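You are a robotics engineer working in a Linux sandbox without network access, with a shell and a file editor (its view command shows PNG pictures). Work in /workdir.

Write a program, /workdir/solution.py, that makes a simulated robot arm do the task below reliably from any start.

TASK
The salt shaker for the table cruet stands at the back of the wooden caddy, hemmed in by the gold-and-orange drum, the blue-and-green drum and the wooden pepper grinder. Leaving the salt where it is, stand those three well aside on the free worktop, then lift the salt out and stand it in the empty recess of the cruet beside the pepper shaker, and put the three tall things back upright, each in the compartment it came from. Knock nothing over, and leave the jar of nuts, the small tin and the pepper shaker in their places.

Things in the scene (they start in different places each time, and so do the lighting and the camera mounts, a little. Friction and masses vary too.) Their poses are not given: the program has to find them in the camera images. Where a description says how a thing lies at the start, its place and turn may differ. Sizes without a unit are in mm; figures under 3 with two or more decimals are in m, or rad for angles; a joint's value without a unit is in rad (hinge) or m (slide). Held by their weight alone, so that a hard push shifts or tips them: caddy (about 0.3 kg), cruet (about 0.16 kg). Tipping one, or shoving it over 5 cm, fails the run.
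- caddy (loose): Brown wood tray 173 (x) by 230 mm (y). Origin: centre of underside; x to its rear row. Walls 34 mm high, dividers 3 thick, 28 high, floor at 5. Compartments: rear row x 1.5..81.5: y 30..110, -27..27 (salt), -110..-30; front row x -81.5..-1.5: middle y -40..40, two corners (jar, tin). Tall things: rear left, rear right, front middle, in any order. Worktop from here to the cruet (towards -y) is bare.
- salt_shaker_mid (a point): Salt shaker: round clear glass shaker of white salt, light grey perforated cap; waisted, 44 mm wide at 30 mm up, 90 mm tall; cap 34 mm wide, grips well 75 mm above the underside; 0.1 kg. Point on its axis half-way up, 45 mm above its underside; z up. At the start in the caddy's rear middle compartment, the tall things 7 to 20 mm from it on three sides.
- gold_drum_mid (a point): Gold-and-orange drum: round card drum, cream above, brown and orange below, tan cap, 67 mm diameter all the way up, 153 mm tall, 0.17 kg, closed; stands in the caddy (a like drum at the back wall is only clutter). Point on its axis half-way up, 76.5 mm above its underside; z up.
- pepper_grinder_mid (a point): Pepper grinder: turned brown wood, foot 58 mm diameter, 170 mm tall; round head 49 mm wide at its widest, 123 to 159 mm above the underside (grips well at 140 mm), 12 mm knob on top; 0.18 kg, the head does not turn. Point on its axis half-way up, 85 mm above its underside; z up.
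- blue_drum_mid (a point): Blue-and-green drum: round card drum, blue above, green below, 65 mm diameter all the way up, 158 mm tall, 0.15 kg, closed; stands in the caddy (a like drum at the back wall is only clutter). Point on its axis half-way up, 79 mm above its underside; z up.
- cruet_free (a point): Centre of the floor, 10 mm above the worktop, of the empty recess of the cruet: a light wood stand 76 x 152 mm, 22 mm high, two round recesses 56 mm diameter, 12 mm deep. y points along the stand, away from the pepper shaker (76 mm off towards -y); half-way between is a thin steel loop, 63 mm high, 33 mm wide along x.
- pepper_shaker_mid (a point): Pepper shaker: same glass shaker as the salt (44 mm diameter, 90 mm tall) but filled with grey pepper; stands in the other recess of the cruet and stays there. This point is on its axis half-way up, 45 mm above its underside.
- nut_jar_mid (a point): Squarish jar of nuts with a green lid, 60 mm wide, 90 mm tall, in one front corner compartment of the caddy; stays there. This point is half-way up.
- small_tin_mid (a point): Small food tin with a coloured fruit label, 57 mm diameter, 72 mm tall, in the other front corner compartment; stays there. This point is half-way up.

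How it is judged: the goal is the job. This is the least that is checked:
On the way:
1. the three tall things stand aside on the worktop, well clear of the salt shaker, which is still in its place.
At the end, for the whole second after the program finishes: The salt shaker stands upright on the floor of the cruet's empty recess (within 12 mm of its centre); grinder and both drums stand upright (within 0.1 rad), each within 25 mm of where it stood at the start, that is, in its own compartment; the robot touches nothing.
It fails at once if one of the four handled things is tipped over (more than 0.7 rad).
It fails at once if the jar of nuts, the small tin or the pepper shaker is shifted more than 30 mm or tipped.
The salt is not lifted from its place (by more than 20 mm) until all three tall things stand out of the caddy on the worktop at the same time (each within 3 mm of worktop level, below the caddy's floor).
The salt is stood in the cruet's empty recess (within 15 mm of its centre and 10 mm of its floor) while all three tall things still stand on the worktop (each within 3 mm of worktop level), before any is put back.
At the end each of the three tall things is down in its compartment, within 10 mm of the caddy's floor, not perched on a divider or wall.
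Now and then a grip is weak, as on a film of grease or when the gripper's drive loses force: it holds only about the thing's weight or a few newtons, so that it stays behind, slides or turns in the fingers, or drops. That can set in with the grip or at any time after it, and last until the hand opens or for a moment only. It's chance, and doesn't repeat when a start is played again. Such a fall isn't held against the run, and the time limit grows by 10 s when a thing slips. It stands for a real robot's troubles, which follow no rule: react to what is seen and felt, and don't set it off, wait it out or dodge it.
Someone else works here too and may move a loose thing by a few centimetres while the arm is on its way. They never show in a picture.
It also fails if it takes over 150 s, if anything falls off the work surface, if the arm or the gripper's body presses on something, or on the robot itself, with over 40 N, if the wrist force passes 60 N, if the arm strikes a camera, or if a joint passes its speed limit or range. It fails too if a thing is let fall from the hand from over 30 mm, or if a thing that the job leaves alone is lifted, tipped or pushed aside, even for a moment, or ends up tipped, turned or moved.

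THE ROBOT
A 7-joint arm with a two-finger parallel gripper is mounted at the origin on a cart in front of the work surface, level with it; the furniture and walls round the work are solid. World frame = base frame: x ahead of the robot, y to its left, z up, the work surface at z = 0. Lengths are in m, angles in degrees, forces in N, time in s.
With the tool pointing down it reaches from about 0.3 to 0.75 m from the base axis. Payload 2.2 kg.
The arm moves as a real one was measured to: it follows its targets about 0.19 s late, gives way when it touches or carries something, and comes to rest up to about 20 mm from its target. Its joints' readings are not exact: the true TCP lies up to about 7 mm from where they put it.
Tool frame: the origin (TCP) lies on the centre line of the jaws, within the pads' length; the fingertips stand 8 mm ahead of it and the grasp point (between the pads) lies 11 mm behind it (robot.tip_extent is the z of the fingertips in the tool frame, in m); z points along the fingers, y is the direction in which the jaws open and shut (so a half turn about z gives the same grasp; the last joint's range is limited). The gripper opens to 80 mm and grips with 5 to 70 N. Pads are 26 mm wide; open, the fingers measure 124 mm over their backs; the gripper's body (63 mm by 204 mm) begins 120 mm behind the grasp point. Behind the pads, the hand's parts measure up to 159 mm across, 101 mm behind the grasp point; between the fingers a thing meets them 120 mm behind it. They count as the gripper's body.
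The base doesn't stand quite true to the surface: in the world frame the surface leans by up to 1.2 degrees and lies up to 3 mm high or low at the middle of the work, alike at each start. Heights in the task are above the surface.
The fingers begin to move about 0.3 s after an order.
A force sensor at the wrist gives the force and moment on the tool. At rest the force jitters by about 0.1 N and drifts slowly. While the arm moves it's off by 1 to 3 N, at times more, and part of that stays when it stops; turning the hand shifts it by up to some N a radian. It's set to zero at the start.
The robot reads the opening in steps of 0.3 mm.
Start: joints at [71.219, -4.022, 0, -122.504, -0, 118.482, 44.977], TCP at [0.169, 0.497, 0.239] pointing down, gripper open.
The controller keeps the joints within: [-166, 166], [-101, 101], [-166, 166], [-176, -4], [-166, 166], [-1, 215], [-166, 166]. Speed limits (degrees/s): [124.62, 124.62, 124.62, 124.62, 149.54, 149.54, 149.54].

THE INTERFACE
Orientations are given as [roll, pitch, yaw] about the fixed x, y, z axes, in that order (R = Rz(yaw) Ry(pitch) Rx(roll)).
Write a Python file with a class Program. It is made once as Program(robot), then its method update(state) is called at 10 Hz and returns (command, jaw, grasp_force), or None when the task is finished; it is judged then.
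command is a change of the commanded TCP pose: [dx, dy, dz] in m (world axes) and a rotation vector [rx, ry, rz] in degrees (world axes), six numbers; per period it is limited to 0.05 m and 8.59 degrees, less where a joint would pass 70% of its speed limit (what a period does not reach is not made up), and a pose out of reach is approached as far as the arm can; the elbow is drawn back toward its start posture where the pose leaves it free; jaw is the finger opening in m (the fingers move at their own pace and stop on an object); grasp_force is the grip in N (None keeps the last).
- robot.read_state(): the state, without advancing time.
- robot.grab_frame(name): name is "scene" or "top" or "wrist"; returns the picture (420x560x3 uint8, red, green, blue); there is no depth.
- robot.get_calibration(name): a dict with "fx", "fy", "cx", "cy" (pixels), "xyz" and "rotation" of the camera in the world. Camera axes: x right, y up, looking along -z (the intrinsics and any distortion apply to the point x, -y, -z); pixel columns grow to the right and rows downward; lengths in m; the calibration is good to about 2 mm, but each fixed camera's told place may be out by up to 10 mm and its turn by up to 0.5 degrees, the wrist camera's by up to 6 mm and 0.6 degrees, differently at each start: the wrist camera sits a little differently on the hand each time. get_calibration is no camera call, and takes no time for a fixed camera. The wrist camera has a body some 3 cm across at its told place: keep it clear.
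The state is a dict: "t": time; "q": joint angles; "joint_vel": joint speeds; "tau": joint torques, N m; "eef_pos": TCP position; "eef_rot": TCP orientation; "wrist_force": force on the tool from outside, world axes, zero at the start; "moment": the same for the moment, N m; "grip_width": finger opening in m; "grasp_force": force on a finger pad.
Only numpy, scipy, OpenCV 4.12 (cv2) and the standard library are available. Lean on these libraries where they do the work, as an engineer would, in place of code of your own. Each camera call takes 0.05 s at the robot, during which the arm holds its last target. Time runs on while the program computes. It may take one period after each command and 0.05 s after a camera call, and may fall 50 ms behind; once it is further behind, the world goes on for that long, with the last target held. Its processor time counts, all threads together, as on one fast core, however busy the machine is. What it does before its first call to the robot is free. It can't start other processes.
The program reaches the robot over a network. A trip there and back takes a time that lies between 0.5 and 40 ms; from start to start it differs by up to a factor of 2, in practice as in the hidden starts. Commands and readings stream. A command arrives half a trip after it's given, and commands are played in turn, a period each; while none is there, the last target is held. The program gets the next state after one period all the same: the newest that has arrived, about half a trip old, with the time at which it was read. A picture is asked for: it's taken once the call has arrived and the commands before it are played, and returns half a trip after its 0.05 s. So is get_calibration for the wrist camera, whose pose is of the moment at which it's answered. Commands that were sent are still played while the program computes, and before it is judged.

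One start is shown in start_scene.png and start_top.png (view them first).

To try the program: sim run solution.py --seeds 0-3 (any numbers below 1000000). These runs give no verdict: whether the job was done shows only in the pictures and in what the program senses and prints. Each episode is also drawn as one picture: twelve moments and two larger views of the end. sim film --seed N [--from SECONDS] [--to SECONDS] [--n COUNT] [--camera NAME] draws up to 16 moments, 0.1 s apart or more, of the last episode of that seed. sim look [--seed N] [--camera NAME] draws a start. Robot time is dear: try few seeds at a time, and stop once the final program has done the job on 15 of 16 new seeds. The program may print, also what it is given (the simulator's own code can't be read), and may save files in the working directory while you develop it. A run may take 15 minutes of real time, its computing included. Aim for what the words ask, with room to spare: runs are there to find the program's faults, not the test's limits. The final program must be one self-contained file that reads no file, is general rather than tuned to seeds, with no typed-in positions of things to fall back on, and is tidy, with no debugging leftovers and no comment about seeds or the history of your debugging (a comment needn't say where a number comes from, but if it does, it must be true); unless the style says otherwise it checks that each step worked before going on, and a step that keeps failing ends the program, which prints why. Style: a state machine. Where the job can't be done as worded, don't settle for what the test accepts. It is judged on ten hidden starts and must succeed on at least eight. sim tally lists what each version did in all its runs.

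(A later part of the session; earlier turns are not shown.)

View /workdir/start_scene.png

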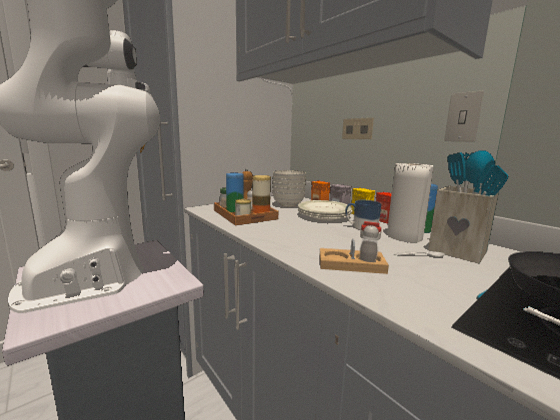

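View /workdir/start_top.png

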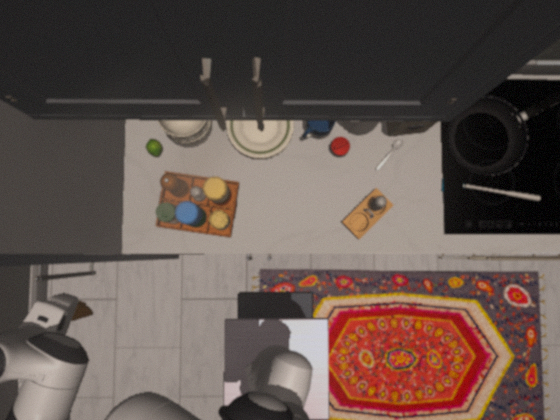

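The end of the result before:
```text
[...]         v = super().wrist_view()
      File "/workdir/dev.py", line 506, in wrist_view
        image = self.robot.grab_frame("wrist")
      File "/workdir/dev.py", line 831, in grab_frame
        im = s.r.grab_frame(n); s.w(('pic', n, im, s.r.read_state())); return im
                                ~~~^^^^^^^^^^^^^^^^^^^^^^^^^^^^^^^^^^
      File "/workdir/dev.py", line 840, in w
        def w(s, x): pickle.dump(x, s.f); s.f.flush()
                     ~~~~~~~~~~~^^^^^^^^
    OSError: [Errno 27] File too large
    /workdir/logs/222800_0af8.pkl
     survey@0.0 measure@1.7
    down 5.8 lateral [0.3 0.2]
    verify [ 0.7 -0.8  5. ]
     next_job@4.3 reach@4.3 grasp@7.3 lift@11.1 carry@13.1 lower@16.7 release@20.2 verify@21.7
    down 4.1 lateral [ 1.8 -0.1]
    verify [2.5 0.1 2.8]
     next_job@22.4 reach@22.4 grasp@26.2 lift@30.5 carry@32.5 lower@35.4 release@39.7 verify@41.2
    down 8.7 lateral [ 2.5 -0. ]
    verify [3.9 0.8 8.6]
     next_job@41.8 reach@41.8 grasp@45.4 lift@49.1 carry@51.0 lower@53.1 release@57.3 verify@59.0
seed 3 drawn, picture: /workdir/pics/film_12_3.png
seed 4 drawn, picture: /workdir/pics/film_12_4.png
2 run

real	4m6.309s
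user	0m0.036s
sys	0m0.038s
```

```bash
cd /workdir; cat > lg.py <<'E'
import pickle,numpy as np,cv2,sys
from scipy.spatial.transform import Rotation as Ro
np.set_printoptions(precision=1,suppress=True,linewidth=220)
def load(n):
    import glob
    f=open(glob.glob('logs/*%s*'%n)[0],'rb');L=[]
    while 1:
        try:x=pickle.load(f)
        except Exception: return L
        if x[0]=='pic' and x[2].ndim==1: x=(x[0],x[1],cv2.imdecode(x[2],1),x[3])
        L.append(x)
def ticks(L,a,b):
    s='';t=0
    for x in L:
        if x[0]=='state': s=x[1]
        if x[0]=='held' and a<=t<=b: print('      held',None if x[1] is None else (x[1]-x[2])*1e3)
        if x[0]=='tick':
            st,ref,bias,jaw=x[1:];t=st['t']
            if a<=t<=b:
                e=(Ro.from_euler('xyz',st['eef_rot'],degrees=True)*Ro.from_euler('xyz',[np.pi,-ref[4],ref[3]]).inv()).as_rotvec(degrees=True)
                print('%.2f %-7s'%(t,s),ref[:3]*1e3,(st['eef_pos']-ref[:3])*1e3,e,'b',bias[:3]*1e3,'F',st['wrist_force'],'w %.1f %.0f'%(st['grip_width']*1e3,st['grasp_force']))
def sheet(L,a,b,every=1,cols=4,name='wrist',out='a.png',scale=.8):
    ims=[];s=''
    for x in L:
        if x[0]=='state': s=x[1]
        if x[0]=='pic' and a<=x[3]['t']<=b and (name is None or x[1]==name):
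            im=x[2][...,::-1].copy(); cv2.putText(im,'%.1f %s'%(x[3]['t'],s),(5,25),0,.8,(0,0,255),2); ims.append(cv2.resize(im,None,fx=scale,fy=scale,interpolation=cv2.INTER_AREA))
    ims=ims[::every]
    while len(ims)%cols: ims.append(ims[0]*0)
    cv2.imwrite(out,np.vstack([np.hstack(ims[i:i+cols]) for i in range(0,len(ims),cols)]))
if __name__=='__main__': ticks(load(sys.argv[1]),float(sys.argv[2]),float(sys.argv[3]))
E
python3 lg.py 0af8 22 42; python3 -c "
from lg import *
sheet(load('0af8'),0,80,5)"
```

View /workdir/a.png

View /workdir/pics/film_12_4.png

```text
22.07 verify  [ 410.6 -218.7  197.4] [-0.1  1.3  0.5] [ 0.2 -0.6  0.4] b [-7.5 -2.4  2.6] F [ 0.4  3.7 -0.2] w 79.9 0
22.17 verify  [ 410.6 -218.7  197.4] [-1.3  1.2 -0. ] [ 0.1 -0.2  0.2] b [-7.  -2.8  2.6] F [ 0.6  3.6 -0.4] w 79.9 0
22.27 verify  [ 410.6 -218.7  197.4] [-2.3  1.2 -0.4] [-0.  -0.   0.1] b [-6.3 -3.2  2.7] F [ 0.6  3.6 -0.5] w 79.9 0
22.37 reach   [ 410.6 -218.7  199.4] [-2.9  1.1 -2.6] [-0.1  0.1 -0. ] b [-5.3 -3.6  2.9] F [ 0.9  3.7 -0.4] w 79.9 0
22.53 reach   [ 410.6 -218.7  203. ] [-3.   1.  -6.3] [-0.1  0.2 -0.2] b [-4.3 -3.9  3.1] F [ 0.5  3.7 -0.4] w 79.9 0
22.63 reach   [ 410.6 -218.7  205. ] [-3.   1.  -8.2] [-0.1  0.2 -0.2] b [-3.3 -4.2  3.4] F [ 0.4  3.5 -0.3] w 79.9 0
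22.73 reach   [ 411.5 -214.   205. ] [-3.8 -3.8 -7.6] [-0.1  0.2 -0.2] b [-2.4 -4.5  3.7] F [ 0.3  3.5 -0.4] w 79.9 0
22.83 reach   [ 413.9 -200.8  205. ] [ -5.5 -17.4  -5.7] [-0.1  0.2 -0.2] b [-1.7 -4.9  4.2] F [ 0.1  3.3 -0.4] w 79.9 0
22.93 reach   [ 417.8 -180.3  205. ] [ -7.9 -38.   -3.5] [-0.2  0.2 -0.1] b [-1.5 -5.2  5.1] F [ 0.3  2.9 -0.4] w 79.9 0
23.03 reach   [ 422.7 -153.7  205. ] [-10.9 -61.4  -2.7] [-0.2  0.3 -0.1] b [-1.7 -5.3  6. ] F [-0.1  2.8 -0.4] w 79.9 0
23.13 reach   [ 428.6 -122.3  205. ] [-13.4 -84.   -2.2] [-0.3  0.5 -0.1] b [-2.4 -5.2  6.7] F [-0.2  2.2 -0.6] w 79.9 0
23.23 reach   [435.1 -87.2 205. ] [ -14.2 -102.7   -0.8] [-0.5  0.7 -0. ] b [-4.  -4.9  6.9] F [0.  2.8 0.2] w 79.9 0
23.33 reach   [442.1 -49.6 205. ] [ -14.2 -115.3    0.5] [-0.7  0.8  0.1] b [-6.1 -4.4  6.8] F [ 0.7  2.5 -1.1] w 79.9 0
23.43 reach   [449.4 -10.9 205. ] [ -14.3 -121.4    1.6] [-0.7  0.7  0.3] b [-8.1 -3.9  6.2] F [ 0.6  3.  -0.5] w 79.9 0
23.53 reach   [456.6  27.9 205. ] [ -15.5 -122.5    2.3] [-0.5  0.5  0.4] b [-10.2  -3.5   5.5] F [ 0.3  3.5 -1. ] w 79.9 0
23.63 reach   [463.6  65.5 205. ] [ -18.2 -120.1    2.8] [-0.3  0.2  0.5] b [-11.5  -3.3   4.5] F [ 0.6  3.  -1. ] w 79.9 0
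23.73 reach   [470.2 100.6 205. ] [ -22.  -115.1    2.8] [-0.2  0.   0.4] b [-11.4  -3.3   3.6] F [1.5 2.9 0.8] w 79.9 0
23.83 reach   [476.1 132.  205. ] [ -27.7 -108.2    1.6] [-0.3 -0.1  0.3] b [-9.3 -3.7  3.1] F [1.5 3.5 0.3] w 79.9 0
23.93 reach   [481.  158.6 205. ] [-32.1 -98.7   2. ] [-0.4 -0.4  0.1] b [-7.3 -4.6  2.5] F [-0.   2.8 -1.6] w 79.9 0
24.03 reach   [484.8 179.1 205. ] [-33.2 -84.5   3.3] [-0.2 -0.7 -0.2] b [-5.2 -5.6  1.4] F [0.9 4.8 0.2] w 79.9 0
24.13 reach   [487.3 192.3 205. ] [-30.8 -66.5   4.3] [ 0.2 -0.9 -0.4] b [-3.1 -6.7 -0.1] F [0.3 4.7 0.2] w 79.9 0
24.23 reach   [488.2 197.  205. ] [-25.1 -46.    4.4] [ 0.5 -1.  -0.4] b [-1.1 -7.7 -1.5] F [ 0.3  4.6 -0.5] w 79.9 0
24.33 reach   [488.2 197.  205. ] [-18.2 -27.    3. ] [ 0.7 -0.8 -0.4] b [ 1.  -8.4 -2.5] F [ 0.3  4.5 -0.5] w 79.9 0
24.43 reach   [488.2 197.  205. ] [-11.8 -14.8   0.5] [ 0.9 -0.6 -0.3] b [ 3.  -8.9 -2.7] F [ 0.9  4.1 -0.8] w 79.9 0
24.53 reach   [488.2 197.  205. ] [-6.6 -8.7 -2.6] [ 1.  -0.2 -0.2] b [ 4.6 -9.1 -1.8] F [ 0.2  4.3 -0.6] w 79.9 0
24.63 reach   [488.2 197.  205. ] [-3.  -7.5 -5.2] [ 0.9  0.2 -0.1] b [ 5.2 -8.9 -0.1] F [ 0.2  3.8 -0.7] w 79.9 0
24.73 reach   [488.2 197.  205. ] [-0.2 -8.4 -6.1] [ 0.7  0.4 -0.1] b [ 5.1 -7.   1.9] F [ 0.7  3.6 -0.6] w 79.9 0
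24.83 reach   [488.2 197.  205. ] [ 1.9 -8.9 -5.5] [ 0.5  0.6 -0. ] b [ 4.5 -4.9  3.8] F [ 0.5  3.1 -0.6] w 79.9 0
24.93 reach   [488.2 197.  205. ] [ 2.9 -8.3 -3.9] [0.3 0.6 0. ] b [ 3.5 -2.9  5. ] F [ 0.4  2.8 -0.6] w 79.9 0
25.03 reach   [488.2 197.  205. ] [ 3.  -6.3 -1.9] [0.1 0.5 0. ] b [ 2.6 -0.8  5.7] F [ 0.5  2.9 -0.7] w 79.9 0
25.13 reach   [488.2 197.  205. ] [ 2.5 -3.3 -0.3] [-0.   0.3  0.1] b [1.7 0.3 5.8] F [ 0.6  3.6 -0.3] w 79.9 0
25.23 reach   [488.2 197.  205. ] [ 1.8 -0.3  0.6] [-0.1  0.2  0.1] b [1.1 0.4 5.6] F [ 0.5  3.7 -0.1] w 79.9 0
25.33 reach   [488.2 197.  205. ] [1. 2. 1.] [-0.1  0.1  0.1] b [ 0.8 -0.2  5.2] F [ 0.4  3.4 -0.6] w 79.9 0
25.43 reach   [488.2 197.  205. ] [0.5 3.4 1.3] [-0.1  0.1  0.1] b [ 0.6 -1.4  4.8] F [ 0.2  3.4 -0.5] w 79.9 0
25.53 reach   [488.2 197.  205. ] [0.5 3.8 1.8] [-0.1 -0.   0.1] b [ 0.4 -2.6  4.2] F [ 0.3  3.2 -0.5] w 79.9 0
25.63 reach   [488.2 197.  205. ] [0.8 3.3 2.1] [-0. -0.  0.] b [ 0.2 -3.7  3.5] F [ 0.3  3.5 -0.5] w 79.9 0
25.73 reach   [488.8 196.8 201.5] [0.7 2.4 5.9] [ 0.  -0.  -0.1] b [-0.3 -4.4  2.7] F [ 0.1  3.5 -0.4] w 79.9 0
25.98 reach   [490.  196.6 195. ] [-0.   0.4 12.4] [ 0.  -0.  -0.3] b [-0.9 -4.4  2. ] F [ 0.3  3.5 -0.2] w 79.9 0
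26.07 reach   [490.6 196.4 191.4] [-1.2 -0.1 15.2] [-0.   0.1 -0.3] b [-1.3 -4.2  1.5] F [ 0.3  3.8 -0.1] w 79.9 0
26.18 grasp   [490.6 196.4 191.4] [-2.7 -1.7 12.4] [-0.3  0.3 -0.3] b [-1.1 -3.5  1.4] F [0.5 3.5 0.3] w 79.9 0
26.27 grasp   [490.6 196.4 191.4] [-4.8 -3.5  7.6] [-0.6  0.8 -0.2] b [ 0.1 -2.3  1.3] F [ 0.2  3.5 -0.7] w 79.9 0
26.38 grasp   [490.6 196.4 191.4] [-6.  -4.2  3.3] [-0.7  1.1 -0.2] b [ 1.9 -0.8  1.2] F [-0.3  3.5 -0.9] w 79.9 0
26.48 grasp   [490.6 196.4 191.4] [-5.7 -3.6  1.1] [-0.6  1.1 -0.2] b [3.7 0.4 1.3] F [-0.1  3.5 -0.6] w 79.9 0
26.57 grasp   [490.6 196.4 191.4] [-4.5 -2.2  0.7] [-0.5  0.9 -0.1] b [5.2 1.1 1.1] F [ 0.5  3.2 -0.4] w 79.9 0
26.68 grasp   [490.6 196.4 191.4] [-3.  -0.9  1. ] [-0.3  0.6 -0. ] b [6.1 1.4 0.8] F [ 0.5  3.6 -0.4] w 79.9 0
26.77 grasp   [490.6 196.4 191.4] [-1.4  0.2  1.4] [-0.1  0.3  0. ] b [6.6 1.4 0.3] F [ 0.3  3.4 -0.4] w 79.9 0
26.88 grasp   [490.6 196.4 191.4] [0.2 0.9 1.5] [0.  0.1 0.1] b [ 6.5  1.  -0.2] F [ 0.1  3.8 -0.1] w 79.9 0
26.98 grasp   [490.6 196.4 191.4] [1.2 1.2 1.2] [ 0.1 -0.1  0.1] b [ 6.1  0.7 -0.6] F [ 0.2  3.6 -0.3] w 79.9 0
27.07 grasp   [490.6 196.4 191.4] [1.7 1.1 0.6] [ 0.1 -0.2  0.1] b [ 5.6  0.3 -0.8] F [ 0.1  3.6 -0.3] w 79.9 0
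27.18 grasp   [490.6 196.4 191.4] [ 1.7  0.8 -0. ] [ 0.1 -0.2  0. ] b [ 5.   0.  -0.7] F [ 0.2  3.8 -0.3] w 79.9 0
27.27 grasp   [490.6 196.4 191.4] [ 1.4  0.4 -0.5] [ 0.1 -0.2  0. ] b [ 4.5 -0.1 -0.6] F [ 0.3  3.5 -0.2] w 79.9 0
27.38 grasp   [490.6 196.4 189.2] [1.1 0.3 1.4] [ 0.1 -0.2  0. ] b [ 4.2 -0.2 -0.3] F [ 0.4  3.6 -0.2] w 79.9 0
27.48 grasp   [490.6 196.4 183.2] [0.9 0.3 7.3] [ 0.1 -0.1  0. ] b [ 3.9 -0.3 -0. ] F [ 0.4  3.5 -0.1] w 79.9 0
27.57 grasp   [490.6 196.4 174.4] [ 0.6  0.2 15.8] [ 0.1 -0.1  0. ] b [ 3.7 -0.4  0.2] F [0.3 3.5 0.1] w 79.9 0
27.68 grasp   [490.6 196.4 163.6] [-0.  -0.2 25.1] [-0.  -0.1 -0. ] b [ 3.7 -0.3  0.2] F [0.1 3.4 0.2] w 79.9 0
27.77 grasp   [490.6 196.4 151.9] [-0.4 -0.4 32.5] [-0.1 -0.1 -0. ] b [ 3.9 -0.2  0.3] F [0.1 3.3 0.2] w 79.9 0
27.88 grasp   [490.6 196.4 140.2] [-0.7 -0.7 36.6] [-0.1 -0.2 -0. ] b [4.1 0.  0.3] F [-0.1  3.4  0.8] w 79.9 0
27.98 grasp   [490.6 196.4 129.5] [-0.9 -0.9 36.9] [-0.1 -0.2 -0. ] b [4.4 0.4 0.3] F [ 0.3  3.5 -0.3] w 79.9 0
28.07 grasp   [490.6 196.4 120.7] [-1.  -1.  33.7] [-0.1 -0.1 -0. ] b [4.7 0.7 0.3] F [-0.   4.1 -0.4] w 79.9 0
28.18 grasp   [490.6 196.4 114.7] [-1.  -1.1 27.5] [-0.1  0.  -0. ] b [5.1 1.  0.3] F [-0.2  3.8 -0.4] w 79.9 0
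28.27 grasp   [490.6 196.4 112.4] [-0.8 -0.9 18.5] [-0.1  0.1 -0. ] b [5.3 1.3 0.3] F [ 0.4  3.  -0.4] w 79.9 0
28.38 grasp   [490.6 196.4 112.4] [-0.5 -0.6  9.2] [-0.1  0.2 -0. ] b [5.5 1.5 0.3] F [ 0.4  3.1 -0.6] w 79.9 0
28.48 grasp   [490.6 196.4 112.4] [-0.1 -0.1  2.5] [-0.   0.3 -0. ] b [5.5 1.5 0.4] F [ 0.4  3.6 -0.8] w 79.9 0
28.57 grasp   [490.6 196.4 112.4] [ 0.2  0.3 -0.9] [ 0.   0.3 -0. ] b [5.4 1.4 0.4] F [ 0.1  3.4 -0.6] w 79.9 0
28.68 grasp   [490.6 196.4 112.4] [ 0.6  0.6 -1.5] [ 0.   0.3 -0. ] b [5.3 1.2 0.7] F [ 0.2  3.2 -0.3] w 79.9 0
28.77 grasp   [490.6 196.4 112.4] [ 1.1  1.  -1.2] [ 0.   0.2 -0. ] b [4.9 0.9 1. ] F [ 0.3  3.5 -0.4] w 79.9 0
28.88 grasp   [490.6 196.4 112.4] [ 1.4  1.3 -1. ] [0.  0.1 0. ] b [4.4 0.5 1.4] F [ 0.2  3.4 -0.2] w 79.9 0
28.98 grasp   [490.6 196.4 112.4] [ 1.7  1.3 -0.9] [ 0. -0.  0.] b [3.9 0.  1.7] F [ 0.   3.4 -0.4] w 79.9 0
29.07 grasp   [490.6 196.4 112.4] [ 1.8  1.2 -0.9] [ 0. -0.  0.] b [ 3.3 -0.4  1.9] F [ 0.2  3.5 -0.2] w 79.9 0
29.18 grasp   [490.6 196.4 112.4] [ 1.8  1.  -1. ] [-0. -0. -0.] b [ 2.7 -0.7  2.3] F [ 0.3  3.6 -0.2] w 79.9 0
29.27 grasp   [490.6 196.4 112.4] [ 1.6  0.7 -1.3] [-0. -0. -0.] b [ 2.2 -1.   2.7] F [ 0.1  3.4 -0.4] w 79.9 0
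29.38 grasp   [490.6 196.4 112.4] [ 1.4  0.4 -1.5] [-0.  0. -0.] b [ 1.7 -1.1  3.2] F [ 0.3  3.5 -0.4] w 79.9 0
29.48 grasp   [490.6 196.4 112.4] [ 1.2  0.2 -1.7] [-0.1  0.  -0. ] b [ 1.4 -1.2  3.8] F [ 0.3  3.5 -0.4] w 79.9 0
29.57 grasp   [490.6 196.4 112.4] [ 1.   0.1 -1.9] [-0.1  0.1 -0. ] b [ 1.  -1.2  4.4] F [ 0.1  3.3 -0.4] w 79.9 0
29.68 grasp   [490.6 196.4 112.4] [ 0.9  0.1 -2. ] [-0.1  0.1 -0. ] b [ 0.7 -1.3  5.1] F [ 0.3  3.5 -0.5] w 79.9 0
29.77 grasp   [490.6 196.4 112.4] [ 0.8  0.1 -1.8] [-0.1  0.  -0. ] b [ 0.7 -1.3  5.1] F [ 0.2  3.3 -0.4] w 79.9 0
29.88 grasp   [490.6 196.4 112.4] [ 0.8  0.1 -1.4] [-0.1 -0.  -0. ] b [ 0.7 -1.3  5.1] F [ 0.4  3.3 -0.3] w 79.9 0
29.98 grasp   [490.6 196.4 112.4] [ 0.7  0.  -0.8] [-0.1 -0.1 -0. ] b [ 0.7 -1.3  5.1] F [ 0.4  3.4 -0.3] w 79.9 0
30.07 grasp   [490.6 196.4 112.4] [ 0.6 -0.  -0.4] [-0.1 -0.1 -0. ] b [ 0.7 -1.3  5.1] F [ 0.3  3.4 -0.4] w 79.9 0
30.18 grasp   [490.6 196.4 112.4] [ 0.5 -0.1 -0.3] [-0.1 -0.1 -0. ] b [ 0.7 -1.3  5.1] F [ 0.3  3.5 -0.4] w 75.3 0
30.27 grasp   [490.6 196.4 112.4] [ 0.5 -0.1 -0.3] [-0.1 -0.1 -0. ] b [ 0.7 -1.3  5.1] F [ 0.4  3.5 -0.1] w 66.0 1
30.38 grasp   [490.6 196.4 112.4] [ 0.5 -0.2 -0.2] [-0.1 -0.1 -0. ] b [ 0.7 -1.3  5.1] F [ 0.4  3.7 -0.3] w 63.4 40
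      held [-0.7 -0.4 -0.7]
30.48 lift    [490.4 196.1 113.7] [ 0.7  0.1 -1.4] [-0.1 -0.1 -0. ] b [ 0.6 -1.2  5.1] F [ 0.3  3.6 -0.6] w 63.4 40
30.64 lift    [489.8 195.2 116.6] [ 1.3  1.  -4.3] [-0.1 -0.1 -0. ] b [ 0.4 -1.1  5.2] F [ 0.3  3.7 -0.5] w 63.4 40
30.74 lift    [489.1 194.2 120.1] [ 2.   2.  -7.8] [-0.1 -0.1 -0. ] b [ 0.3 -1.1  5.3] F [ 0.4  3.8 -1.2] w 63.4 40
      held [-0.   0.  -0.1]
30.84 lift    [488.5 193.4 123. ] [  2.4   2.6 -10.6] [-0.1 -0.1 -0. ] b [ 0.2 -1.   5.5] F [ 0.2  3.8 -2.1] w 63.4 40
31.00 lift    [488.2 193.  124.2] [  2.5   1.8 -10.4] [-0.1 -0.3 -0.1] b [-0.1 -0.7  6. ] F [ 0.   3.5 -2.5] w 63.4 40
31.10 lift    [488.2 193.  126.6] [  2.4   1.4 -10.9] [-0.  -0.4 -0.1] b [-0.4 -0.5  6.5] F [ 0.1  3.7 -2.5] w 63.4 40
      held [-1.4  0.7 -0.2]
31.20 lift    [488.2 193.  133. ] [  2.2   1.2 -15.4] [ 0.  -0.6 -0.1] b [-0.8 -0.5  7. ] F [-0.3  3.5 -2.2] w 63.4 40
31.37 lift    [488.2 193.  142.6] [  1.9   1.3 -21.7] [ 0.  -0.8 -0.1] b [-1.4 -0.8  7.4] F [-0.7  3.6 -2.4] w 63.4 40
31.47 lift    [488.2 193.  154.5] [  1.5   0.9 -31.4] [-0.  -0.8 -0.1] b [-1.9 -1.1  7.6] F [-0.   3.8 -2.6] w 63.4 40
      held [-1.4  0.1 -0.1]
31.57 lift    [488.2 193.  167.7] [  0.8  -0.1 -40.1] [-0.1 -0.8 -0.2] b [-2.1 -1.   7.7] F [ 0.1  3.5 -3. ] w 63.4 40
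31.73 lift    [488.2 193.  181.4] [  0.1  -2.  -38.4] [-0.2 -0.6 -0.3] b [-2.1 -0.4  7.7] F [-0.1  3.6 -1.9] w 63.4 40
31.83 lift    [488.2 193.  194.7] [  0.1  -2.3 -41.7] [-0.2 -0.5 -0.3] b [-2.2  0.4  7.8] F [ 0.3  3.6 -2.1] w 63.4 40
      held [-0.2 -0.4 -0. ]
31.93 lift    [488.2 193.  206.6] [ -0.3  -2.5 -42.7] [-0.3 -0.3 -0.3] b [-2.1  1.2  7.8] F [ 0.2  3.1 -2.6] w 63.4 40
32.10 lift    [488.2 193.  216.2] [  0.3  -1.6 -31.1] [-0.2 -0.1 -0.2] b [-2.2  1.7  7.8] F [ 0.7  3.1 -1.5] w 63.4 40
32.20 lift    [488.2 193.  222.6] [  0.5  -1.  -27.5] [-0.2 -0.2 -0.1] b [-2.4  2.   7.8] F [ 0.3  3.7 -2. ] w 63.4 40
      held [ 0.2 -0.2  0. ]
32.30 lift    [488.2 193.  224.9] [  0.2  -0.6 -21. ] [-0.2 -0.1 -0.1] b [-2.4  2.2  7.8] F [ 0.8  3.3 -2.5] w 63.4 40
32.47 carry   [487.2 189.5 224.9] [ 1.4  3.6 -7.8] [-0.1 -0.   0. ] b [-2.6  2.2  7.8] F [ 0.2  3.5 -1.8] w 63.4 40
32.57 carry   [484.5 179.8 224.9] [ 4.2 13.6 -3.5] [-0.  -0.1  0.1] b [-2.7  2.1  7.9] F [ 0.2  3.2 -1.7] w 63.4 40
      held [ 0.4 -0.   0. ]
32.67 carry   [480.2 164.7 224.9] [ 8.2 28.1 -2. ] [-0.  -0.1  0.1] b [-2.7  2.4  8.2] F [ 0.3  3.8 -2. ] w 63.4 40
32.83 carry   [474.8 145.3 224.9] [14.  41.8 -1.2] [-0.1  0.2  0.1] b [-3.4  2.6  8.6] F [ 0.3  3.8 -1.9] w 63.4 40
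32.92 carry   [468.3 122.5 224.9] [20.2 58.2 -1. ] [-0.1  0.3  0.1] b [-4.5  2.9  8.9] F [ 0.4  3.9 -2.5] w 63.4 40
      held [ 1.8 -0.7  0.1]
33.02 carry   [461.2  97.2 224.9] [24.9 72.  -1.3] [-0.2  0.5  0.1] b [-5.9  3.3  9.4] F [ 0.4  4.4 -2.2] w 63.4 40
33.19 carry   [453.7  70.5 224.9] [24.1 67.8 -0.9] [-0.2  0.8 -0. ] b [-7.5  3.7  9.7] F [ 0.3  2.9 -2.6] w 63.4 40
33.29 carry   [446.   43.4 224.9] [26.1 77.9  0.3] [-0.1  0.8 -0.1] b [-8.7  4.   9.6] F [ 1.2  3.4 -1. ] w 63.4 40
      held [2.8 0.4 0. ]
33.39 carry   [438.4  16.7 224.9] [26.4 84.9  0.9] [ 0.1  0.8 -0.2] b [-9.4  4.2  9.3] F [ 0.5  3.7 -2.7] w 63.4 40
33.56 carry   [431.3  -8.5 224.9] [19.4 70.2  1.7] [ 0.7  0.9 -0.4] b [-9.3  4.2  8.7] F [-0.6  2.5 -2.2] w 63.4 40
33.66 carry   [424.9 -31.4 224.9] [18.2 74.6  2.4] [ 1.1  0.7 -0.5] b [-8.4  3.9  7.9] F [ 0.3  4.  -1. ] w 63.4 40
      held [ 2.   2.3 -0. ]
33.76 carry   [419.4 -50.8 224.9] [16.3 74.   2.3] [ 1.1  0.5 -0.3] b [-7.   3.5  7.2] F [ 0.9  4.8 -1.4] w 63.4 40
33.92 carry   [415.1 -65.9 224.9] [ 8.8 51.2  1.5] [ 0.9  0.3 -0.2] b [-5.3  3.   6.7] F [ 0.3  2.5 -1.6] w 63.4 40
34.02 carry   [412.4 -75.6 224.9] [ 6.2 45.7  1.3] [ 0.8  0.1 -0.1] b [-3.2  2.4  6.3] F [ 0.   3.3 -2.7] w 63.4 40
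      held [0.6 1.3 0.1]
34.12 carry   [411.4 -79.1 224.9] [ 3.  35.3  0.9] [0.6 0.  0.1] b [-1.2  1.8  6. ] F [ 0.3  3.8 -2.6] w 63.4 40
34.29 carry   [411.4 -79.1 224.9] [-1.9 14.8  0.3] [0.3 0.  0.2] b [0.7 1.3 5.9] F [-0.2  2.3 -2. ] w 63.4 40
34.39 carry   [411.4 -79.1 224.9] [-3.   9.1  0.2] [0.2 0.  0.2] b [2.3 0.7 5.8] F [-0.2  2.7 -2. ] w 63.4 40
34.49 carry   [411.4 -79.1 224.9] [-3.4  6.7  0.2] [0.1 0.1 0.2] b [3.9 0.1 5.7] F [ 0.2  3.  -2.1] w 63.4 40
34.59 carry   [411.4 -79.1 224.9] [-3.6  5.6  0.3] [0.1 0.1 0.3] b [ 5.2 -1.1  5.7] F [ 0.4  3.3 -1.9] w 63.4 40
34.69 carry   [411.4 -79.1 224.9] [-3.6  4.8  0.4] [-0.   0.   0.3] b [ 6.5 -2.6  5.5] F [ 0.4  3.5 -2.1] w 63.4 40
34.79 carry   [411.4 -79.1 224.9] [-3.5  3.7  0.7] [-0.2  0.   0.3] b [ 7.6 -3.8  5.3] F [ 0.1  3.8 -2.2] w 63.4 40
34.89 carry   [411.4 -79.1 224.9] [-2.9  2.1  0.8] [-0.5 -0.1  0.3] b [ 8.6 -4.5  5. ] F [ 0.4  3.5 -2. ] w 63.4 40
34.99 carry   [411.4 -79.1 224.9] [-2.5 -0.   0.4] [-0.7 -0.1  0.3] b [ 9.4 -4.5  4.9] F [ 0.4  3.4 -1.9] w 63.4 40
35.09 carry   [411.4 -79.1 224.9] [-2.1 -1.7 -0.5] [-0.8 -0.1  0.2] b [10.1 -4.   5. ] F [ 0.4  3.3 -2. ] w 63.4 40
35.19 carry   [411.4 -79.1 224.9] [-1.7 -2.5 -1.3] [-0.7 -0.1  0.1] b [10.7 -3.1  5.5] F [ 0.2  3.3 -2.1] w 63.4 40
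35.29 carry   [411.4 -79.1 224.9] [-1.2 -2.5 -1.7] [-0.4 -0.   0. ] b [11.1 -2.3  6. ] F [ 0.2  3.3 -2.1] w 63.4 40
35.39 lower   [411.4 -79.1 224.9] [-0.4 -2.1 -1.6] [-0.2 -0.  -0. ] b [11.2 -1.6  6.6] F [-0.   3.4 -2.1] w 63.4 40
      held [0.2 0.4 0.1]
35.56 lower   [411.4 -79.1 224.9] [ 1.2 -1.  -0.9] [ 0.  -0.  -0.1] b [10.8 -1.3  6.8] F [ 0.2  3.4 -2.1] w 63.4 40
35.73 lower   [411.4 -79.1 224.9] [ 1.9 -0.2 -0.3] [ 0.1 -0.1 -0.1] b [10.2 -1.2  6.9] F [ 0.2  3.5 -2.2] w 63.4 40
35.83 lower   [411.4 -79.1 224.9] [ 2.1  0.1 -0.1] [ 0.1 -0.1 -0.1] b [ 9.5 -1.3  7. ] F [ 0.2  3.4 -2. ] w 63.4 40
35.92 lower   [411.4 -79.1 224.9] [2.1 0.2 0.1] [ 0.1 -0.1 -0. ] b [ 8.8 -1.4  6.9] F [ 0.2  3.4 -2.1] w 63.4 40
36.02 lower   [411.4 -79.1 224.9] [2.1 0.2 0.3] [ 0.1 -0.1 -0. ] b [ 8.1 -1.4  6.8] F [ 0.3  3.5 -2.1] w 63.4 40
36.12 lower   [411.4 -79.1 224.9] [2.1 0.  0.5] [ 0.  -0.1 -0. ] b [ 7.4 -1.4  6.7] F [ 0.2  3.6 -2.2] w 63.4 40
36.23 lower   [411.4 -79.1 224.9] [ 2.  -0.2  0.8] [-0.  -0.1 -0. ] b [ 6.8 -1.4  6.4] F [ 0.3  3.6 -2. ] w 63.4 40
36.33 lower   [411.4 -79.1 224.9] [ 2.  -0.5  1. ] [-0.1 -0.1 -0. ] b [ 6.1 -1.2  6.1] F [ 0.3  3.6 -2.2] w 63.4 40
36.42 lower   [411.4 -79.1 224.9] [ 2.  -0.6  1.1] [-0.1 -0.2  0. ] b [ 5.5 -1.   5.7] F [ 0.3  3.4 -2.1] w 63.4 40
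36.52 lower   [411.4 -79.1 224.9] [ 1.9 -0.7  1.3] [-0.1 -0.2 -0. ] b [ 4.8 -0.8  5.3] F [ 0.2  3.5 -2.1] w 63.4 40
36.62 lower   [411.4 -79.1 224.9] [ 1.9 -0.7  1.4] [-0.1 -0.2  0. ] b [ 4.2 -0.6  4.9] F [ 0.4  3.4 -2. ] w 63.4 40
36.73 lower   [411.4 -79.1 224.9] [ 1.9 -0.6  1.5] [-0.1 -0.2 -0. ] b [ 3.6 -0.4  4.3] F [ 0.3  3.5 -2.2] w 63.4 40
36.83 lower   [411.4 -79.1 224.9] [ 1.9 -0.5  1.6] [-0.1 -0.2 -0. ] b [ 2.9 -0.2  3.8] F [ 0.4  3.5 -2.1] w 63.4 40
36.92 lower   [411.4 -79.1 224.9] [ 1.6 -0.4  1.4] [-0.  -0.1  0. ] b [ 2.4 -0.1  3.4] F [ 0.4  3.4 -2.2] w 63.4 40
37.02 lower   [411.4 -79.1 213.9] [ 1.1 -0.2 11.9] [-0.  -0.1 -0. ] b [2.  0.  3.1] F [ 0.5  3.5 -2.2] w 63.4 40
      held [0.6 0.2 0.1]
37.12 lower   [411.4 -79.1 202.9] [ 0.6 -0.1 22.2] [ 0. -0.  0.] b [1.9 0.  3.1] F [ 0.4  3.1 -2.3] w 63.4 40
37.29 lower   [411.4 -79.1 191.9] [-2.7  0.5 27.6] [0.1 0.5 0. ] b [ 2.8 -0.1  3.1] F [-0.4  3.4 -2.1] w 63.4 40
37.39 lower   [411.4 -79.1 180.9] [-3.9  0.8 32.6] [0.1 0.6 0. ] b [ 4.  -0.4  3.1] F [ 0.5  3.9 -1.1] w 63.4 40
      held [1.5 0.2 0.1]
37.49 lower   [411.4 -79.1 169.9] [-3.7  1.  35.1] [0.1 0.5 0. ] b [ 5.2 -0.7  3.1] F [ 0.5  3.1 -1.1] w 63.4 40
37.65 lower   [411.4 -79.1 160.2] [-3.1  1.1 27.9] [0.1 0.4 0.1] b [ 6.3 -1.1  3.1] F [ 0.7  3.6 -2.5] w 63.4 40
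37.75 lower   [411.4 -79.1 152.1] [-2.7  1.1 27. ] [0.1 0.4 0.1] b [ 7.2 -1.4  3.1] F [ 0.9  3.5 -1.5] w 63.4 40
      held [0.4 0.4 0.1]
37.85 lower   [411.4 -79.1 145.5] [-1.4  0.9 25.3] [0.1 0.1 0.1] b [ 7.6 -1.8  3.1] F [ 0.1  3.3 -1.3] w 63.4 40
38.02 lower   [411.4 -79.1 140. ] [-0.2  0.6 16.7] [0.1 0.  0. ] b [ 7.7 -1.9  3.1] F [ 0.2  3.4 -2.9] w 63.4 40
38.12 lower   [411.4 -79.1 135.4] [ 0.1  0.4 15.3] [0.1 0.1 0. ] b [ 7.7 -2.1  3.1] F [-0.1  3.3 -1.7] w 63.4 40
      held [0.2 0.3 0.1]
38.22 lower   [411.4 -79.1 131.6] [ 0.9  0.1 14.4] [ 0.1 -0.   0. ] b [ 7.4 -2.1  3.1] F [ 0.3  3.2 -1.7] w 63.4 40
38.38 lower   [411.4 -79.1 128. ] [ 1.  -0.1 10.3] [ 0. -0. -0.] b [ 7.1 -2.1  3.1] F [ 0.6  3.4 -2.5] w 63.4 40
38.48 lower   [411.4 -79.1 124.7] [ 1.  -0.2 10.4] [ 0.  0. -0.] b [ 6.7 -2.   3.1] F [ 0.2  3.6 -2. ] w 63.4 40
      held [0.2 0.2 0.2]
38.58 lower   [411.4 -79.1 121.7] [ 1.  -0.2 10.5] [ 0. -0. -0.] b [ 6.4 -2.   3.1] F [ 0.4  3.2 -2. ] w 63.4 40
38.75 lower   [411.4 -79.1 118.9] [ 0.5 -0.1  8.3] [ 0. -0. -0.] b [ 6.2 -1.9  3.1] F [-0.1  3.7 -2.4] w 63.4 40
38.85 lower   [411.4 -79.1 116.3] [0.2 0.  8.5] [0. 0. 0.] b [ 6.2 -1.9  3. ] F [-0.   3.3 -2.1] w 63.4 40
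      held [0.2 0.2 0.1]
38.95 lower   [411.4 -79.1 114. ] [0.1 0.1 8.6] [ 0. -0.  0.] b [ 6.1 -2.   3. ] F [ 0.2  3.3 -2.1] w 63.4 40
39.12 lower   [411.4 -79.1 111.8] [-0.2  0.2  6.8] [ 0. -0.  0.] b [ 6.2 -2.   2.9] F [ 0.4  3.5 -2. ] w 63.4 40
39.22 lower   [411.4 -79.1 109.8] [-0.3  0.2  6.9] [0. 0. 0.] b [ 6.3 -2.1  2.8] F [ 0.1  3.5 -1.9] w 63.4 40
      held [0.2 0.2 0.1]
39.32 lower   [411.4 -79.1 107.8] [-0.2  0.2  7.1] [ 0. -0.  0.] b [ 6.3 -2.2  2.7] F [ 0.3  3.6 -2. ] w 63.4 40
39.48 lower   [411.4 -79.1 105.8] [-0.1  0.1  6. ] [ 0. -0.  0.] b [ 6.4 -2.2  2.6] F [ 0.2  3.5 -2.3] w 63.4 40
39.58 lower   [411.4 -79.1 103.8] [0.6 0.1 7.2] [-0.  -0.1  0. ] b [ 6.2 -2.2  2.4] F [ 0.4  3.4 -0.7] w 63.4 40
      held [-0.5  0.2 -0. ]
39.67 release [411.4 -79.1 110. ] [ 1.3 -0.   1. ] [-0.  -0.3  0. ] b [ 6.2 -2.2  2.4] F [-0.3  3.8  1.4] w 63.4 40
39.84 release [411.4 -79.1 110. ] [ 2.4 -0.3  0.9] [-0.1 -0.5  0. ] b [ 6.2 -2.2  2.4] F [-0.7  3.9  3. ] w 63.4 40
39.94 release [411.4 -79.1 110. ] [ 2.5 -0.3  1. ] [-0.1 -0.5  0. ] b [ 6.2 -2.2  2.4] F [-0.7  3.8  2.4] w 63.4 40
40.04 release [411.4 -79.1 110. ] [ 2.5 -0.3  1. ] [-0.1 -0.5  0. ] b [ 6.2 -2.2  2.4] F [-0.6  3.8  2.1] w 63.4 40
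40.14 release [411.4 -79.1 110. ] [ 2.5 -0.3  1. ] [-0.1 -0.5  0. ] b [ 6.2 -2.2  2.4] F [-0.5  3.7  1.7] w 63.4 40
40.24 release [411.4 -79.1 110. ] [ 2.5 -0.1  1. ] [-0.1 -0.5  0. ] b [ 6.2 -2.2  2.4] F [ 0.4  3.6 -0.6] w 68.3 0
40.34 release [411.4 -79.1 110. ] [2.5 0.  1. ] [-0.1 -0.5  0. ] b [ 6.2 -2.2  2.4] F [ 0.2  3.4 -0.4] w 77.3 0
40.44 release [411.4 -79.1 110. ] [ 2.5 -0.2  1. ] [-0.1 -0.5  0. ] b [ 6.2 -2.2  2.4] F [ 0.3  3.4 -0.2] w 79.5 0
40.54 release [411.4 -79.1 114.5] [ 2.5 -0.4 -3.4] [-0.1 -0.5 -0. ] b [ 5.3 -2.1  2.1] F [ 0.1  3.4 -0.5] w 79.9 0
40.64 release [411.4 -79.1 126. ] [  2.5  -0.5 -14.9] [-0.1 -0.5 -0. ] b [ 4.5 -2.   1.8] F [ 0.3  3.4 -0.2] w 79.9 0
40.74 release [411.4 -79.1 141.8] [  2.5  -0.4 -30.7] [-0.1 -0.5 -0. ] b [ 3.7 -1.8  1.7] F [ 0.1  3.3 -0.4] w 79.9 0
40.84 release [411.4 -79.1 159. ] [  3.3  -0.6 -46.5] [-0.1 -0.6 -0. ] b [ 2.6 -1.6  1.7] F [ 0.1  3.4 -1.3] w 79.9 0
40.94 release [411.4 -79.1 174.7] [  3.8  -0.9 -56.3] [-0.1 -0.5 -0. ] b [ 1.4 -1.3  1.8] F [ 0.2  3.5 -1.5] w 79.9 0
41.04 release [411.4 -79.1 186.2] [  4.3  -1.3 -55.3] [-0.2 -0.2 -0. ] b [-0.  -0.9  1.8] F [ 0.1  3.8 -1.5] w 79.9 0
41.14 release [411.4 -79.1 190.7] [  4.8  -1.8 -42.6] [-0.2 -0.1 -0.1] b [-1.6 -0.3  1.8] F [ 0.2  3.9 -1. ] w 79.9 0
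41.24 verify  [411.4 -79.1 190.7] [  4.8  -1.8 -24.8] [-0.2 -0.2 -0.1] b [-3.2  0.3  1.8] F [1.1 3.  0.4] w 79.9 0
41.34 verify  [411.4 -79.1 190.7] [  3.8  -1.5 -10.8] [-0.2 -0.4 -0.1] b [-4.5  0.8  1.9] F [1.  3.1 1. ] w 79.9 0
41.44 verify  [411.4 -79.1 190.7] [ 1.9 -0.8 -3.2] [-0.2 -0.6 -0.1] b [-5.1  1.1  1.9] F [ 0.1  3.3 -0. ] w 79.9 0
41.54 verify  [411.4 -79.1 190.7] [ 0.4 -0.2 -0.6] [-0.1 -0.6 -0. ] b [-5.2  1.2  1.9] F [0.3 3.4 0.2] w 79.9 0
41.64 verify  [411.4 -79.1 190.7] [-0.7  0.2 -0.7] [-0.1 -0.4  0. ] b [-5.   1.1  2.1] F [ 0.2  3.7 -0.5] w 79.9 0
41.74 verify  [411.4 -79.1 190.7] [-1.7  0.5 -1.2] [-0.  -0.2  0. ] b [-4.4  0.9  2.5] F [ 0.3  3.8 -0.3] w 79.9 0
41.84 reach   [411.4 -79.1 194.4] [-2.5  0.7 -5.3] [ 0. -0.  0.] b [-3.6  0.7  3. ] F [ 0.5  3.5 -0.4] w 79.9 0
```

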